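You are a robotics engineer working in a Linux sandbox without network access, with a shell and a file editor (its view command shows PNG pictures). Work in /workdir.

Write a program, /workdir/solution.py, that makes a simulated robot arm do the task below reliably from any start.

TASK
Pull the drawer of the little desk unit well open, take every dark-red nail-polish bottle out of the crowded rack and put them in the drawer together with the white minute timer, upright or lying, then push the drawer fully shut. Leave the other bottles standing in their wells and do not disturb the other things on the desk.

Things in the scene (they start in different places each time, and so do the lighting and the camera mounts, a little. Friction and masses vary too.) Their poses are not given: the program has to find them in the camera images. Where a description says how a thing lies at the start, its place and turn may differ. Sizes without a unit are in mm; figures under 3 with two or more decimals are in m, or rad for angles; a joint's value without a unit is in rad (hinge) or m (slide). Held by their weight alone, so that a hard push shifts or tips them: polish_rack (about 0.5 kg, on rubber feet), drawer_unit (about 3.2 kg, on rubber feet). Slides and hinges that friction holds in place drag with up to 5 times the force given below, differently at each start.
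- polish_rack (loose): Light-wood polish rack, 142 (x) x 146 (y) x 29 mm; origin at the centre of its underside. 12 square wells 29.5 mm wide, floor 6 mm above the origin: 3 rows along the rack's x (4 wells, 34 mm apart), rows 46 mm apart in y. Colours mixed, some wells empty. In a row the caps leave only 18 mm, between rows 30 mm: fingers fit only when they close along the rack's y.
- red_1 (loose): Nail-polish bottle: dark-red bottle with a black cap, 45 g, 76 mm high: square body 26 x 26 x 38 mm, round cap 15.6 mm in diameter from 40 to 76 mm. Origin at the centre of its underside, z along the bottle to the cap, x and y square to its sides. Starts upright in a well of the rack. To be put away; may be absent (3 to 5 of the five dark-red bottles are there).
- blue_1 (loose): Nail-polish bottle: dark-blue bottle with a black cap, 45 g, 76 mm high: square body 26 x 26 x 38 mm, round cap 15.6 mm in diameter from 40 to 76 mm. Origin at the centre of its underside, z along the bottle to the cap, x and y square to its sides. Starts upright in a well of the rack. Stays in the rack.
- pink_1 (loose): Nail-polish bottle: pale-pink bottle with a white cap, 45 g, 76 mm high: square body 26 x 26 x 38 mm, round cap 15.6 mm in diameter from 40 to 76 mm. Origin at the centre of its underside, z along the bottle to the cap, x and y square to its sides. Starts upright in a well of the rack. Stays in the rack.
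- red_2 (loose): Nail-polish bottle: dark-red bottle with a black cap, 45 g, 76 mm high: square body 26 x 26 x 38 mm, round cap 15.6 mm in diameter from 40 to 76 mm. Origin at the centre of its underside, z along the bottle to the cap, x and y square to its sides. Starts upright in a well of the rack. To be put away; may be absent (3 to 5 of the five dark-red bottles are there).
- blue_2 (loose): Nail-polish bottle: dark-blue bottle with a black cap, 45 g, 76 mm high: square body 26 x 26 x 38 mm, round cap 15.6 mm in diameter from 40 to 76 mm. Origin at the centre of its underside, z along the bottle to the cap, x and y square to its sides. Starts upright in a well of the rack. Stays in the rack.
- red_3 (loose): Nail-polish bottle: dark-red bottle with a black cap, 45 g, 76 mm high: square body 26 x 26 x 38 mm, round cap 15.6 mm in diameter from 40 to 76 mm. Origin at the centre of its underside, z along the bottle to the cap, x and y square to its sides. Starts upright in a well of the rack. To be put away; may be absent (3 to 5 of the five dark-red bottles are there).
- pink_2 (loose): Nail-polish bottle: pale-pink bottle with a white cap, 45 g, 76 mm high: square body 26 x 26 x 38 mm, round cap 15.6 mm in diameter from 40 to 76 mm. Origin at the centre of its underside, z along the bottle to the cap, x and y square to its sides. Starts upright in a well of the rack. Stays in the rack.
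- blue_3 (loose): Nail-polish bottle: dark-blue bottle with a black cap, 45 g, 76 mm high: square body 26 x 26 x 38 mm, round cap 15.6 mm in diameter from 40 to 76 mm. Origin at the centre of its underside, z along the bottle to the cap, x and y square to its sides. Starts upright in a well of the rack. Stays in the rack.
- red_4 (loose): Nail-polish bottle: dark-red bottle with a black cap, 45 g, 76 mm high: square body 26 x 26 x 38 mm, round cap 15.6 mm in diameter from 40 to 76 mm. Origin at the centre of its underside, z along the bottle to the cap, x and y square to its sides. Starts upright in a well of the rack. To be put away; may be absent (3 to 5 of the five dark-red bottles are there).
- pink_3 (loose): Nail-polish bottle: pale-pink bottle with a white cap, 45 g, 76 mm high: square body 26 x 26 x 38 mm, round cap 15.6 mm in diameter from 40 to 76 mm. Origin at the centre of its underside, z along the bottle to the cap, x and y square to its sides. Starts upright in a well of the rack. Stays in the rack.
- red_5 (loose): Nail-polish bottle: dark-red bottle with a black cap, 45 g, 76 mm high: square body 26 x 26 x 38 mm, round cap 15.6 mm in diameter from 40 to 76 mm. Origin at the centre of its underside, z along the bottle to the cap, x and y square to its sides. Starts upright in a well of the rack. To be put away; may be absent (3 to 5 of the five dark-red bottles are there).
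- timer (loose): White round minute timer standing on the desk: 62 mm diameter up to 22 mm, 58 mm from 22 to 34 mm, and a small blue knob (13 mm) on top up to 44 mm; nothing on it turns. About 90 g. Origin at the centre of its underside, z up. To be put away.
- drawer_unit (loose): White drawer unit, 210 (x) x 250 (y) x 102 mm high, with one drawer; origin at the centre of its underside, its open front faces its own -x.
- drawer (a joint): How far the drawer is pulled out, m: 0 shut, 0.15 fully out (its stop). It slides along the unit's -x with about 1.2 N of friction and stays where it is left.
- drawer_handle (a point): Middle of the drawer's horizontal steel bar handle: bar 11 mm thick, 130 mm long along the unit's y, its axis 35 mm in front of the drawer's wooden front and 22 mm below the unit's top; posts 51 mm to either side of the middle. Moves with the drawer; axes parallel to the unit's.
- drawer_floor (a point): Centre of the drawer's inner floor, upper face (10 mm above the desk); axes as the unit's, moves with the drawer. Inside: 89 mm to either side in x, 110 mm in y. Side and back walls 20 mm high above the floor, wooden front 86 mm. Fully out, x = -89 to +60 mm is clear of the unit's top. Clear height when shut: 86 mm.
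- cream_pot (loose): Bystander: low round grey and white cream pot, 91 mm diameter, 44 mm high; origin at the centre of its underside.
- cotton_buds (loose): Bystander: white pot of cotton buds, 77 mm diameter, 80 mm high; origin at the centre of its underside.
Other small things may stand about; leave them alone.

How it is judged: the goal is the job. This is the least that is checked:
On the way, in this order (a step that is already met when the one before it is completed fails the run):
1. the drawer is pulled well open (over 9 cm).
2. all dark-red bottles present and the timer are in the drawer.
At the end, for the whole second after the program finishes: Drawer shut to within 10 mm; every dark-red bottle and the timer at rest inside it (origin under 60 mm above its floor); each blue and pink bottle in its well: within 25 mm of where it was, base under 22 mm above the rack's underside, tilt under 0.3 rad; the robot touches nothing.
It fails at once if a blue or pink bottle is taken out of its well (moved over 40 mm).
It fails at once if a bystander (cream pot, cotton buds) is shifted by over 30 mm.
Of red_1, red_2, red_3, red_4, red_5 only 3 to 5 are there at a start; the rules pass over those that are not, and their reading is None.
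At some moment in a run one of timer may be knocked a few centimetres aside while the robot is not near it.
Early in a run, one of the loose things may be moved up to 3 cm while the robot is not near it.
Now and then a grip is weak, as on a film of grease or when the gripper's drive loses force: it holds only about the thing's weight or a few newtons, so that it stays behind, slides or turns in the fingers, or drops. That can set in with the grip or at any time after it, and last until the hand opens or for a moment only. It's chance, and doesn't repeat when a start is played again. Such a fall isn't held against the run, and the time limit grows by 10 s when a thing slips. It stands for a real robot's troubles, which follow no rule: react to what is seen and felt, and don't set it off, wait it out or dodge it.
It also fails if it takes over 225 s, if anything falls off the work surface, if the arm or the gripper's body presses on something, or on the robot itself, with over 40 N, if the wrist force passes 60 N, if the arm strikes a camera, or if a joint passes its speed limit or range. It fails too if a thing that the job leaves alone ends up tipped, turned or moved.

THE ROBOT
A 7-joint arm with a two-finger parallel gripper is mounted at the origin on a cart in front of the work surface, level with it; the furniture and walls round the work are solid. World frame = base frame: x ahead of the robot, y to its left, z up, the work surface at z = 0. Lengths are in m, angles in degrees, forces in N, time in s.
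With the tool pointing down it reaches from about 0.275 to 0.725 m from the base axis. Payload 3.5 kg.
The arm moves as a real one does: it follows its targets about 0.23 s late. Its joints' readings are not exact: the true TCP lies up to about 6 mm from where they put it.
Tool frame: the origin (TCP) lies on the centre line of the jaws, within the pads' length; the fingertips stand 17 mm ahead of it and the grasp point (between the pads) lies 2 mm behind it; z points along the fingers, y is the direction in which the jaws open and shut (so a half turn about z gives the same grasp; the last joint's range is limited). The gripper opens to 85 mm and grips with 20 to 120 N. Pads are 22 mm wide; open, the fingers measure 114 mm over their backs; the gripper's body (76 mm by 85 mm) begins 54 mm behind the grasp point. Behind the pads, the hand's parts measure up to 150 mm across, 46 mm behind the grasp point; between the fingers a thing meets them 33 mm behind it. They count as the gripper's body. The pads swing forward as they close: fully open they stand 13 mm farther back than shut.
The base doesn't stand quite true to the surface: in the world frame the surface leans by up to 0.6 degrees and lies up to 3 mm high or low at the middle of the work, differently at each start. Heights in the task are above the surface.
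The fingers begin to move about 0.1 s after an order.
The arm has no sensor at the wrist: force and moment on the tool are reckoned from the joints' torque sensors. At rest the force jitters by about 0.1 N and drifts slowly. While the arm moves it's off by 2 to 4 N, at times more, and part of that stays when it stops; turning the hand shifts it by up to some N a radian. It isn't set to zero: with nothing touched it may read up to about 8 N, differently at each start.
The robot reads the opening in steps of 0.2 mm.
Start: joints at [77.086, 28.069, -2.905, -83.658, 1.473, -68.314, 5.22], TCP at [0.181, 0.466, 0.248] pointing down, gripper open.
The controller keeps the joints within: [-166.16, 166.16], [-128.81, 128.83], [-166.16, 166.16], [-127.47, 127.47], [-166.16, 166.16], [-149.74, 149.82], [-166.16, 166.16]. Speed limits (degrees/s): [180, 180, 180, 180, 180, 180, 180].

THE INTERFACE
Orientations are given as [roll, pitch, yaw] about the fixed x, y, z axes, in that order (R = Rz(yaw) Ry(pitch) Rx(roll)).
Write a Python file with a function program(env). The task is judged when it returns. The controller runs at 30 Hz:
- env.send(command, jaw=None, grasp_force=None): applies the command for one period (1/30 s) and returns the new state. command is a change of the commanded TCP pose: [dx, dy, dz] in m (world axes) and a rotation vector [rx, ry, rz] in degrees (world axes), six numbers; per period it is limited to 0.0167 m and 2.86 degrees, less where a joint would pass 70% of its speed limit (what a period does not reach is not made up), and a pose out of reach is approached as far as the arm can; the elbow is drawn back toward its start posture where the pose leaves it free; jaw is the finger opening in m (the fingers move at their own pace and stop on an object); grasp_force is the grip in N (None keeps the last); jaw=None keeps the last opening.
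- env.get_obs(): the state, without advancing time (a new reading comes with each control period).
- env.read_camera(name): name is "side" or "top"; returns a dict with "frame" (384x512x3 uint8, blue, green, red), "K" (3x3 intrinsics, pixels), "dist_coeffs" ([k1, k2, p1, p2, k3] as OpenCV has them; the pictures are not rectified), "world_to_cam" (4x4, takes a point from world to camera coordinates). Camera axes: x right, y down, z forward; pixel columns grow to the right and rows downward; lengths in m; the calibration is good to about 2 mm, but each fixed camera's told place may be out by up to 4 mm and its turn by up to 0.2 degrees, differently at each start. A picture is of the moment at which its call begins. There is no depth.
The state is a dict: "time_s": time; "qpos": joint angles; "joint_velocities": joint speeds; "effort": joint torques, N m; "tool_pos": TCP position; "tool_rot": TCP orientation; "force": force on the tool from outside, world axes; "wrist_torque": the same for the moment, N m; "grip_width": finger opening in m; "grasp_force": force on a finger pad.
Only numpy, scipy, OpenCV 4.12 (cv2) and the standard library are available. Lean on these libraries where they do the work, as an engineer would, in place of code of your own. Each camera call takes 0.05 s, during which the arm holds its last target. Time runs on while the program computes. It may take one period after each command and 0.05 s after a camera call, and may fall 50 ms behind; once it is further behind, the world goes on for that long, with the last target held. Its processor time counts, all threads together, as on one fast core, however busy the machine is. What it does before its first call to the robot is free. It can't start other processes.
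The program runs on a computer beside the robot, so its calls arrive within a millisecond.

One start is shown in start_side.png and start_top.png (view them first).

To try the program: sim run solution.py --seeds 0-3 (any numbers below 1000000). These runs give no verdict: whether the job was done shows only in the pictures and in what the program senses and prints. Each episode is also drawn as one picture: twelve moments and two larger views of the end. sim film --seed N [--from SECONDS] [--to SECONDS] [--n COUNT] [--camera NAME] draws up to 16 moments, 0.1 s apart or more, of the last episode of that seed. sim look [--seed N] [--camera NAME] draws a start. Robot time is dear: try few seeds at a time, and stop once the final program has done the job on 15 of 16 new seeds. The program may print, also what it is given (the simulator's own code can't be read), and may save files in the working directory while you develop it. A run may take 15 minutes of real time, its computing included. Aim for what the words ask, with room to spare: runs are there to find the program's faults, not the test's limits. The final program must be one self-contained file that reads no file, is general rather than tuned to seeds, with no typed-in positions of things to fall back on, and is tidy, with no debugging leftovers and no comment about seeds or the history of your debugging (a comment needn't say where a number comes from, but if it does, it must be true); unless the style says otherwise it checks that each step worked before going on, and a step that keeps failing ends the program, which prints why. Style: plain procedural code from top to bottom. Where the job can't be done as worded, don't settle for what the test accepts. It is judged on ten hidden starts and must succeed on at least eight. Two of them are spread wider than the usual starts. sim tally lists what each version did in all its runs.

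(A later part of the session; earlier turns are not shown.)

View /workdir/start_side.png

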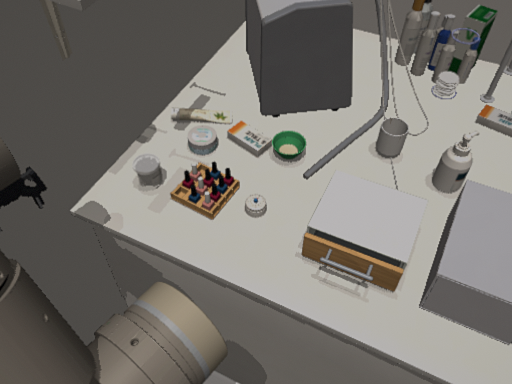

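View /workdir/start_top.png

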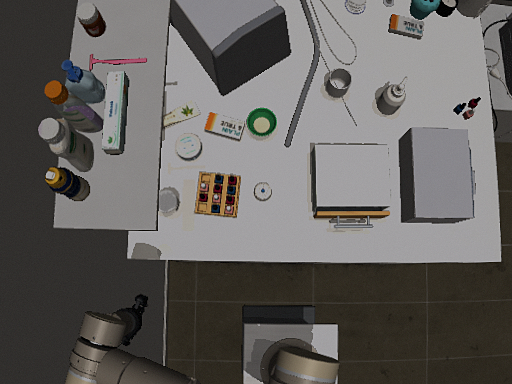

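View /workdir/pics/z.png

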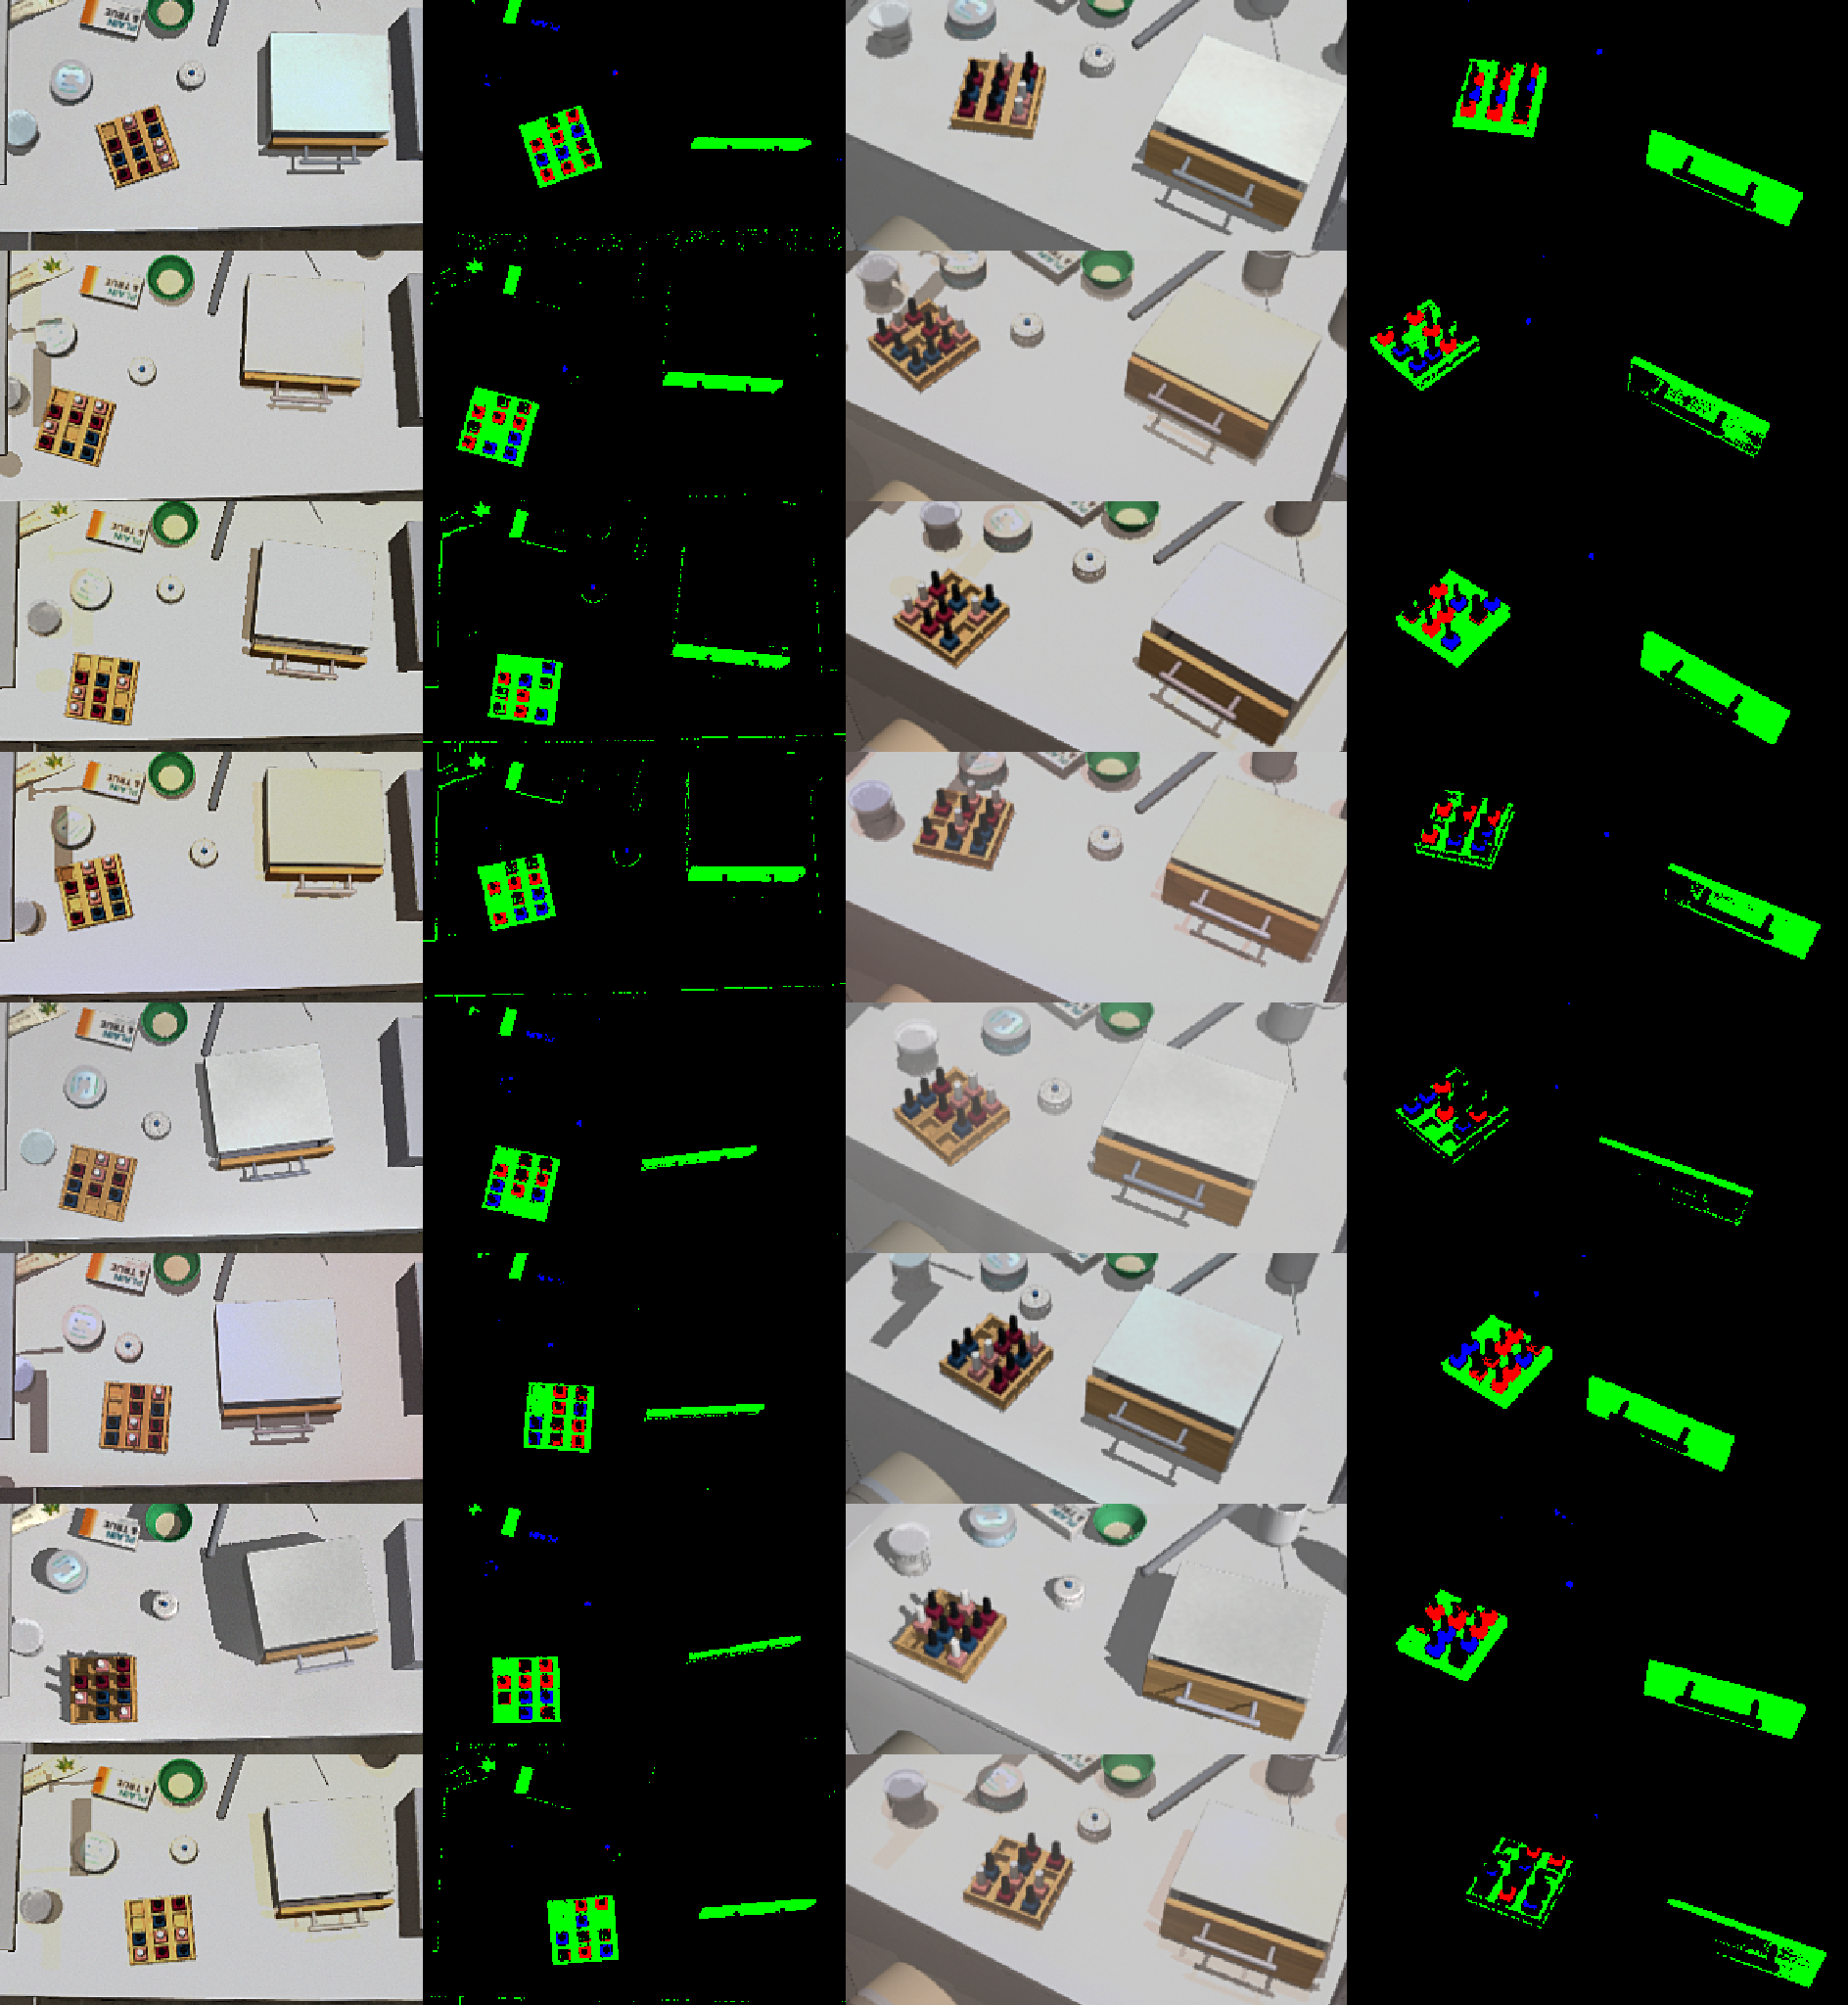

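```bash
cd /workdir; cat > p1.py <<'E'
"""Put the dark-red nail-polish bottles and the timer into the drawer, and shut it.

Things are located by fitting drawn models to both cameras' pictures. Their poses are 4x4
matrices in "desk" coordinates: the side camera's idea of the world, with the desk at z = 0.
Touching the desk and looking at the fingertips ties those to the arm's own coordinates.
The desk is surveyed anew before every grasp, so what was moved or dropped is found again.
"""
import itertools

import cv2
import numpy as np
from scipy import ndimage
from scipy.optimize import approx_fprime, least_squares
from scipy.spatial.transform import Rotation, Slerp

PERIOD = 1 / 30
CAMERAS = ("top", "side")

# Rack, bottle and timer, each in its own frame.
WELLS = [np.array([x, y, 0.006]) for y in (-0.046, 0, 0.046) for x in (-0.051, -0.017, 0.017, 0.051)]
RACK_HEIGHT = 0.029
CAP_WIDTH, BODY_WIDTH, TIMER_WIDTH = 0.0156, 0.026, 0.062
KNOB_HEIGHT = 0.041

# Drawer, in a frame on the desk under the centre of its floor.
FLOOR_HEIGHT, UNIT_HEIGHT = 0.010, 0.102
INNER_X, INNER_Y = 0.089, 0.110
FRONT_X = -0.105
HANDLE_X, HANDLE_HEIGHT = FRONT_X - 0.035, 0.080

# Plan view of the desk within the arm's reach: rows run along x, columns along y.
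PLAN_STEP = 0.003
PLAN = np.stack(np.mgrid[0.27:0.86:PLAN_STEP, -0.48:0.57:PLAN_STEP], axis=-1)


# ---------------------------------------------------------------- geometry

def pose(position, rotation=Rotation.identity()):
    matrix = np.eye(4)
    matrix[:3, :3], matrix[:3, 3] = rotation.as_matrix(), position
    return matrix


def flat_pose(x, y, yaw, z=0.0):
    return pose([x, y, z], Rotation.from_euler("z", yaw))


def yaw_of(matrix):
    return np.arctan2(matrix[1, 0], matrix[0, 0])


def apply(matrix, points):
    return np.asarray(points, float) @ matrix[:3, :3].T + matrix[:3, 3]


def local(matrix, points):
    return apply(np.linalg.inv(matrix), points)


def box(x0, x1, y0, y1, z0, z1):
    """A solid is an array of corners: its bottom face, then its top face."""
    return np.array([(x, y, z) for z in (z0, z1) for x, y in ((x0, y0), (x1, y0), (x1, y1), (x0, y1))])


def block(size_x, size_y, z0, z1):
    return box(-size_x / 2, size_x / 2, -size_y / 2, size_y / 2, z0, z1)


def cylinder(width, z0, z1):
    angles = np.linspace(0, 2 * np.pi, 12, endpoint=False)
    return np.array([(width / 2 * np.cos(a), width / 2 * np.sin(a), z) for z in (z0, z1) for a in angles])


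def placed(matrix, model):
    """A model is a list of (solid, material)."""
    return [(apply(matrix, solid), material) for solid, material in model]


def rack_model(contents):
    model = [(block(0.142, 0.146, 0, RACK_HEIGHT), "base")]
    rim = RACK_HEIGHT - WELLS[0][2]
    for well, colour in zip(WELLS, contents):
        if colour == "empty":
            model.append((block(0.0295, 0.0295, rim, rim) + well, "well"))
        else:
            model.append((block(BODY_WIDTH, BODY_WIDTH, rim, 0.038) + well, colour))
            model.append((cylinder(CAP_WIDTH, 0.039, 0.076) + well, "white" if colour == "pink" else "black"))
    return model


def front_model():
    low, high = HANDLE_HEIGHT - 0.004, HANDLE_HEIGHT + 0.004
    posts = [(box(HANDLE_X, FRONT_X, y - 0.004, y + 0.004, low + 0.001, high - 0.001), "steel")
             for y in (-0.051, 0.051)]
    return [(box(FRONT_X, -INNER_X, -0.125, 0.125, 0.005, 0.096), "base"), *posts,
            (box(HANDLE_X - 0.004, HANDLE_X + 0.004, -0.065, 0.065, low, high), "steel")]


# ---------------------------------------------------------------- pictures

def project(view, points):
    seen = apply(view["world_to_cam"], points)
    pixels, _ = cv2.projectPoints(seen.reshape(-1, 3), np.zeros(3), np.zeros(3), view["K"], view["dist_coeffs"])
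    return pixels.reshape(seen.shape[:-1] + (2,))


def eye(view):
    return np.linalg.inv(view["world_to_cam"])[:3, 3]


def sample(view, image, points):
    """Values of one of the view's images where it shows the given 2-D array of points."""
    return cv2.remap(image, project(view, points).astype(np.float32), None, cv2.INTER_LINEAR)


def plan_view(view, image, height):
    """The image as seen from straight above, true for what lies at the given height."""
    coarse = PLAN[::4, ::4]
    pixels = project(view, np.dstack([coarse, np.full(coarse.shape[:2], height)])).astype(np.float32)
    pixels = cv2.warpAffine(pixels, 4 * np.eye(2, 3), PLAN.shape[1::-1], borderMode=cv2.BORDER_REPLICATE)
    return cv2.remap(image.astype(np.float32), pixels, None, cv2.INTER_LINEAR)


def take_view(env, name, correction=np.eye(4)):
    """A camera's calibration, its picture scaled to black = 0 and desk = 1, and colour masks."""
    shots = [env.read_camera(name) for _ in range(2)]
    view = {key: np.array(shots[0][key], float) for key in ("K", "dist_coeffs", "world_to_cam")}
    view["world_to_cam"] = view["world_to_cam"] @ correction
    frame = np.mean([shot["frame"] for shot in shots], axis=0, dtype=np.float32)
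    on_desk = np.stack(np.mgrid[0.42:0.72:16j, -0.33:0.38:30j, 0:1], axis=-1)[:, :, 0]
    desk = np.percentile(sample(view, frame, on_desk), 60, axis=(0, 1))
    black = np.percentile(cv2.blur(frame.max(axis=2), (2, 2))[::2, ::2], 0.03)
    view["image"] = ((frame - black) / (desk - black)).astype(np.float32)
    b, g, r = cv2.split(view["image"])
    view["grey"] = (b + g + r) / 3
    view["wood"] = np.where((r - b > 0.35 * r) & (g - b > 0.25 * (r - b)), np.clip((r - b) / 0.4, 0, 1), 0)
    view["red"] = (r - g > 0.55 * r) & (r - g > 0.07) & (g - b < 0.1 * (r - g)) & (g < 0.2)
    view["blue"] = np.where((b - r > 0.2 * b) & (b - g > 0.15 * (b - r)), np.maximum(b - r, 0), 0)
    return view


def draw(view, model, window, materials):
    """For each pixel of the window, the share of background and of each material's sides and top."""
    left, top, width, height = window
    fine = 3
    labels = np.zeros((height * fine, width * fine), np.uint8)
    pixels = project(view, np.vstack([solid for solid, _ in model]))
    pixels = np.rint(((pixels - (left, top) + 0.5) * fine - 0.5) * 16).astype(np.int32)
    outlines = np.split(pixels, np.cumsum([len(solid) for solid, _ in model])[:-1])
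    camera = eye(view)
    distances = [np.inf if material == "base" else np.linalg.norm(solid.mean(axis=0) - camera)
                 for solid, material in model]
    for i in np.argsort(distances)[::-1]:
        label, outline = 1 + 2 * materials.index(model[i][1]), outlines[i]
        cv2.fillConvexPoly(labels, cv2.convexHull(outline), label, shift=4)
        cv2.fillConvexPoly(labels, outline[len(outline) // 2:], label + 1, shift=4)
    shares = [cv2.resize(cv2.inRange(labels, k, k), (width, height), interpolation=cv2.INTER_AREA)
              for k in range(1 + 2 * len(materials))]
    return np.column_stack([cv2.GaussianBlur(share, (3, 3), 0.7).ravel() for share in shares]) / 255


def window_round(view, model, margin):
    pixels = project(view, np.vstack([solid for solid, _ in model]))
    size = np.array(view["grey"].shape[::-1])
    low = np.clip(pixels.min(axis=0) - margin, 0, size - 3).astype(int)
    high = np.clip(pixels.max(axis=0) + margin + 1, low + 3, size).astype(int)
    return (*low, *(high - low))


def crop(image, window):
    left, top, width, height = window
    part = image[top:top + height, left:left + width].astype(np.float32)
    return cv2.GaussianBlur(part, (3, 3), 0.6).reshape(width * height, -1)


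def minimise(residuals, start, steps, rounds=8):
    """Least squares with steps coarse enough to show in a picture."""
    steps = np.array(steps)
    return least_squares(residuals, start, lambda x: approx_fprime(x, residuals, steps),
                         x_scale=steps, max_nfev=rounds, ftol=1e-3, method="trf")


def fit_flat(views, model, start):
    """Refine the pose of a thing on the desk so that each of its faces covers one even colour."""
    materials = sorted({material for _, material in model})
    windows = [window_round(view, placed(start, model), 5) for view in views]
    mostly_hue = np.array([[0.12, -1, 0], [0.12, 1, -1], [0.12, 0, 1]])
    seen = [crop(view["image"], window) @ mostly_hue for view, window in zip(views, windows)]

    def residuals(x):
        errors = []
        for view, window, colours in zip(views, windows, seen):
            shares = draw(view, placed(flat_pose(*x), model), window, materials)
            palette = np.linalg.pinv(shares.T @ shares) @ (shares.T @ colours)
            errors.append((shares @ palette - colours).ravel())
        return np.concatenate(errors)

    return flat_pose(*minimise(residuals, [*start[:2, 3], yaw_of(start)], [0.0015, 0.0015, 0.015]).x)


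# ---------------------------------------------------------------- finding things

def search_wood(top, height, pattern, yaws, what):
    """The pose at which pattern(x, y), positive for wood, best matches the plan view."""
    wood = plan_view(top, top["wood"], height)
    x, y = np.mgrid[-46:47, -46:47] * PLAN_STEP
    best_score, best = 0.3, None
    for yaw in np.radians(yaws):
        kernel = pattern(x * np.cos(yaw) + y * np.sin(yaw), y * np.cos(yaw) - x * np.sin(yaw))
        kernel = (kernel / kernel[kernel > 0].sum()).astype(np.float32)
        _, score, _, (column, row) = cv2.minMaxLoc(cv2.filter2D(wood, -1, kernel, borderType=cv2.BORDER_CONSTANT))
        if score > best_score:
            best_score, best = score, flat_pose(*PLAN[row, column], yaw)
    if best is None:
        raise RuntimeError(f"cannot see the {what}")
    return best


def rack_pattern(x, y):
    inside = (abs(x) < 0.071) & (abs(y) < 0.073)
    rows = (abs(x) < 0.066) & ((abs(y) < 0.015) | (abs(abs(y) - 0.046) < 0.015))
    border = (abs(x) < 0.083) & (abs(y) < 0.085) & ~inside
    return 1.0 * inside - 1.2 * rows - 0.5 * border


def front_pattern(x, y):
    across = abs(x - (FRONT_X - INNER_X) / 2)
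    return 1.3 * ((across < 0.008) & (abs(y) < 0.125)) - 0.3 * ((across < 0.022) & (abs(y) < 0.136))


def search_rack(top):
    return search_wood(top, RACK_HEIGHT, rack_pattern, range(-90, 90, 5), "rack")


def search_drawer(top):
    return search_wood(top, 0.096, front_pattern, range(-42, 43, 3), "drawer")


def read_wells(top, rack):
    """What stands in each well, told by the colours of shoulder and cap."""
    shoulder = np.stack(np.mgrid[-0.01:0.01:7j, -0.01:0.01:7j, 0.038:1], axis=-1)[:, :, 0]
    contents = []
    for well in WELLS:
        b, g, r = sample(top, top["image"], apply(rack, well + shoulder)).mean(axis=(0, 1))
        cap = np.median(sample(top, top["grey"], apply(rack, well + shoulder * (0.4, 0.4, 1.8))))
        if cap < 0.17:
            contents.append("red" if r > b else "blue")
        else:
            contents.append("empty" if g - b > 0.35 * (r - b) and r - b > 0.4 * r else "pink")
    return contents
E
cat > t1.py <<'E'
import time,u,types,sys
from p1 import *
cv2.setNumThreads(1)
def env_for(s):
    d=u.load(s);k=itertools.count()
    return types.SimpleNamespace(read_camera=lambda n:d[n][next(k)%3])
def xyz(T): return np.r_[T[:2,3]*1e3,np.degrees(yaw_of(T))]
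def over(v,m,size):
    w=window_round(v,m,4);k=min(size[0]/w[2],size[1]/w[3])
    im=cv2.resize(np.clip(v['image'][w[1]:w[1]+w[3],w[0]:w[0]+w[2]]*220+15,0,255).astype(np.uint8),None,fx=k,fy=k,interpolation=cv2.INTER_CUBIC)
    for s,mat in m:
        p=((project(v,s)-w[:2]+.5)*k-.5).round().astype(np.int32)
        cv2.polylines(im,[cv2.convexHull(p),p[len(p)//2:]],True,dict(red=(0,0,255),blue=(255,128,0),pink=(255,0,255)).get(mat,(0,255,0)),1)
    o=np.zeros((size[1],size[0],3),np.uint8);im=im[:size[1],:size[0]];o[:im.shape[0],:im.shape[1]]=im;return o
if __name__=='__main__':
  rows=[];D=[]
  for s in range(24):
    e=env_for(s);t0=time.process_time();top,side=take_view(e,'top'),take_view(e,'side');t1=time.process_time()
    r=search_rack(top);d=search_drawer(top);t2=time.process_time()
    c0=read_wells(top,r);rt=fit_flat([top],rack_model(c0),r);c=read_wells(top,rt);rs=fit_flat([side],rack_model(c),rt)
    dt=fit_flat([top],front_model(),d);ds=fit_flat([side],front_model(),dt);t3=time.process_time()
    rs2=fit_flat([side],rack_model(c),rs);ds2=fit_flat([side],front_model(),ds)
    D.append(np.r_[xyz(rs2)-xyz(rt),xyz(ds2)-xyz(dt)])
    print(s,''.join(x[0] for x in c),c==c0,[c.count(k) for k in('red','blue','pink')],xyz(rt).round(),xyz(dt).round(),D[-1].round(1),abs(xyz(rs2)-xyz(rs)).max().round(1),abs(xyz(ds2)-xyz(ds)).max().round(1),np.diff([t0,t1,t2,t3]).round(2))
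    rows.append(np.hstack([over(top,placed(rt,rack_model(c)),(360,360)),over(side,placed(rs,rack_model(c)),(400,360)),over(top,placed(dt,front_model()),(600,360)),over(side,placed(ds,front_model()),(600,360))]))
  print(np.mean(D,0).round(2),np.std(D,0).round(2))
  cv2.imwrite('pics/z.png',np.vstack([rows[i] for i in (0,5,10,20,22)]))
E
export OPENBLAS_NUM_THREADS=1; python3 t1.py
```

View /workdir/pics/z.png

```text
0 brrprpbbepee True [3, 3, 3] [546. 201. -20.] [610. -45.   4.] [-5.3  2.3  0.4 -0.   1.5  0.1] 0.0 1.1 [0.05 0.39 0.25]
1 ppbrrbrprbre True [5, 3, 3] [536. 192.  18.] [ 626. -211.   -1.] [ 7.8 -7.   1.   4.8 -8.5  0.6] 4.9 0.4 [0.04 0.3  0.28]
2 prbbrpbrpeee True [3, 3, 3] [569. 273. -17.] [ 706. -187.   -8.] [-0.3  5.4 -0.1 -0.6  4.3  0.6] 0.0 0.0 [0.04 0.28 0.24]
3 pbrprpbbreee True [3, 3, 3] [536. 306.   4.] [ 618. -151.   -5.] [ 0.4  0.7 -0.  -0.3 -0.1  0.1] 0.0 0.0 [0.04 0.28 0.23]
4 bbrpberprpre True [4, 3, 3] [516. 325. -17.] [ 687. -166.   -6.] [ 3.3 -0.1  0.   4.7 -2.7  0.4] 0.0 0.0 [0.04 0.34 0.2 ]
5 bepbrrbeppre True [3, 3, 3] [469. 275.  -9.] [ 624. -183.   -8.] [ 1.7  2.8  0.1  0.2 -1.4  0.2] 0.0 0.3 [0.04 0.27 0.21]
6 ppppbpppprbe False [1, 2, 8] [556. 324.  -5.] [ 670. -136.   -3.] [ 6.1  6.3  0.1  2.6  2.7 -0.2] 0.0 0.0 [0.04 0.3  0.2 ]
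7 rrppbbrrpebe True [4, 3, 3] [586. 265. -11.] [ 673. -153.    6.] [-2.4  2.9  0.1 -4.7 -1.5 -0.2] 0.0 0.0 [0.05 0.39 0.34]
8 bbrpbprprere True [4, 3, 3] [579. 285.  12.] [ 697. -213.   -2.] [ 1.6 -6.1  0.5  1.6 -8.9 -0.2] 0.5 0.8 [0.04 0.35 0.36]
9 prerpprbrbbe True [4, 3, 3] [461. 244.  11.] [650. -68.   7.] [-10.1   2.9   0.8   1.    5.7   0.4] 1.3 0.0 [0.05 0.38 0.27]
10 ebpperppbppe False [1, 2, 6] [480. 268. -14.] [ 617. -106.    6.] [0.4 4.9 0.1 0.1 1.6 0. ] 0.1 0.0 [0.04 0.36 0.25]
11 eprbrbpprbre True [4, 3, 3] [459. 257. -19.] [ 661. -171.   -6.] [ 7.9  3.3 -0.1 11.1  2.1  0.2] 0.0 0.0 [0.04 0.37 0.33]
12 bprprrpbrrbe True [5, 3, 3] [508. 158. -13.] [ 604. -161.   -6.] [-3.1  0.9  1.1 -0.2 -0.2  0.4] 0.0 0.0 [0.05 0.39 0.31]
13 prepebbbprre True [3, 3, 3] [466. 315. -10.] [ 682. -114.   -8.] [-4.1  1.7  0.1 -4.7 -2.1  0.5] 0.0 2.4 [0.04 0.38 0.32]
14 pprbrrepbbre True [4, 3, 3] [542. 286.  15.] [609. -33.   4.] [ 0.7 -4.5  1.1  2.6 -3.3  0.6] 0.3 0.0 [0.04 0.35 0.29]
15 pppppppepppe True [0, 0, 10] [567. 134. -18.] [ 641. -204.   -2.] [-2.4 -3.6  0.3 -5.3 -3.6  0.1] 0.0 0.6 [0.04 0.33 0.25]
16 bbbprrpprrre True [5, 3, 3] [497. 105.  -6.] [ 697. -198.    6.] [5.  2.6 0.3 5.7 2.6 0.5] 0.0 0.0 [0.04 0.33 0.34]
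17 rrbppprrbbee True [4, 3, 3] [503. 206.  -5.] [599. -95.   2.] [ 1.4 -4.4  0.4  2.5 -5.7  0.4] 0.0 0.1 [0.04 0.36 0.36]
18 rrpbbrbeppre True [4, 3, 3] [472. 201. -17.] [ 612. -111.    2.] [-0.1  0.3  0.2  1.3 -2.   0.4] 0.0 0.0 [0.05 0.38 0.24]
19 peppppeppppe True [0, 0, 9] [476. 254. -17.] [ 652. -123.    1.] [ 0.6 -2.7 -0.3  1.2 -4.8  0.4] 0.3 0.0 [0.04 0.28 0.17]
20 pbrrbbrpepre True [4, 3, 3] [468. 255.   1.] [ 638. -198.    9.] [2.3 2.4 1.  7.1 5.6 0.7] 0.0 0.0 [0.04 0.29 0.22]
21 ppppppppeppe True [0, 0, 10] [505. 197. -16.] [ 686. -112.   -6.] [-10.2  -6.4   0.5   6.3  -3.1   1.2] 1.3 1.1 [0.05 0.39 0.34]
22 bperrpbrpbee True [3, 3, 3] [507. 151.   6.] [ 651. -214.    6.] [-2.1  0.1  0.4 -1.7  0.   0.3] 0.0 0.0 [0.03 0.3  0.29]
23 rpbbbrprepre True [4, 3, 3] [538. 347. -16.] [ 615. -179.   -5.] [-3.9  3.2  0.2  0.4  1.9  0.3] 0.1 0.0 [0.03 0.28 0.18]
[-0.21  0.33  0.35  1.49 -0.83  0.33] [4.56 3.78 0.4  3.76 3.85 0.32]
```

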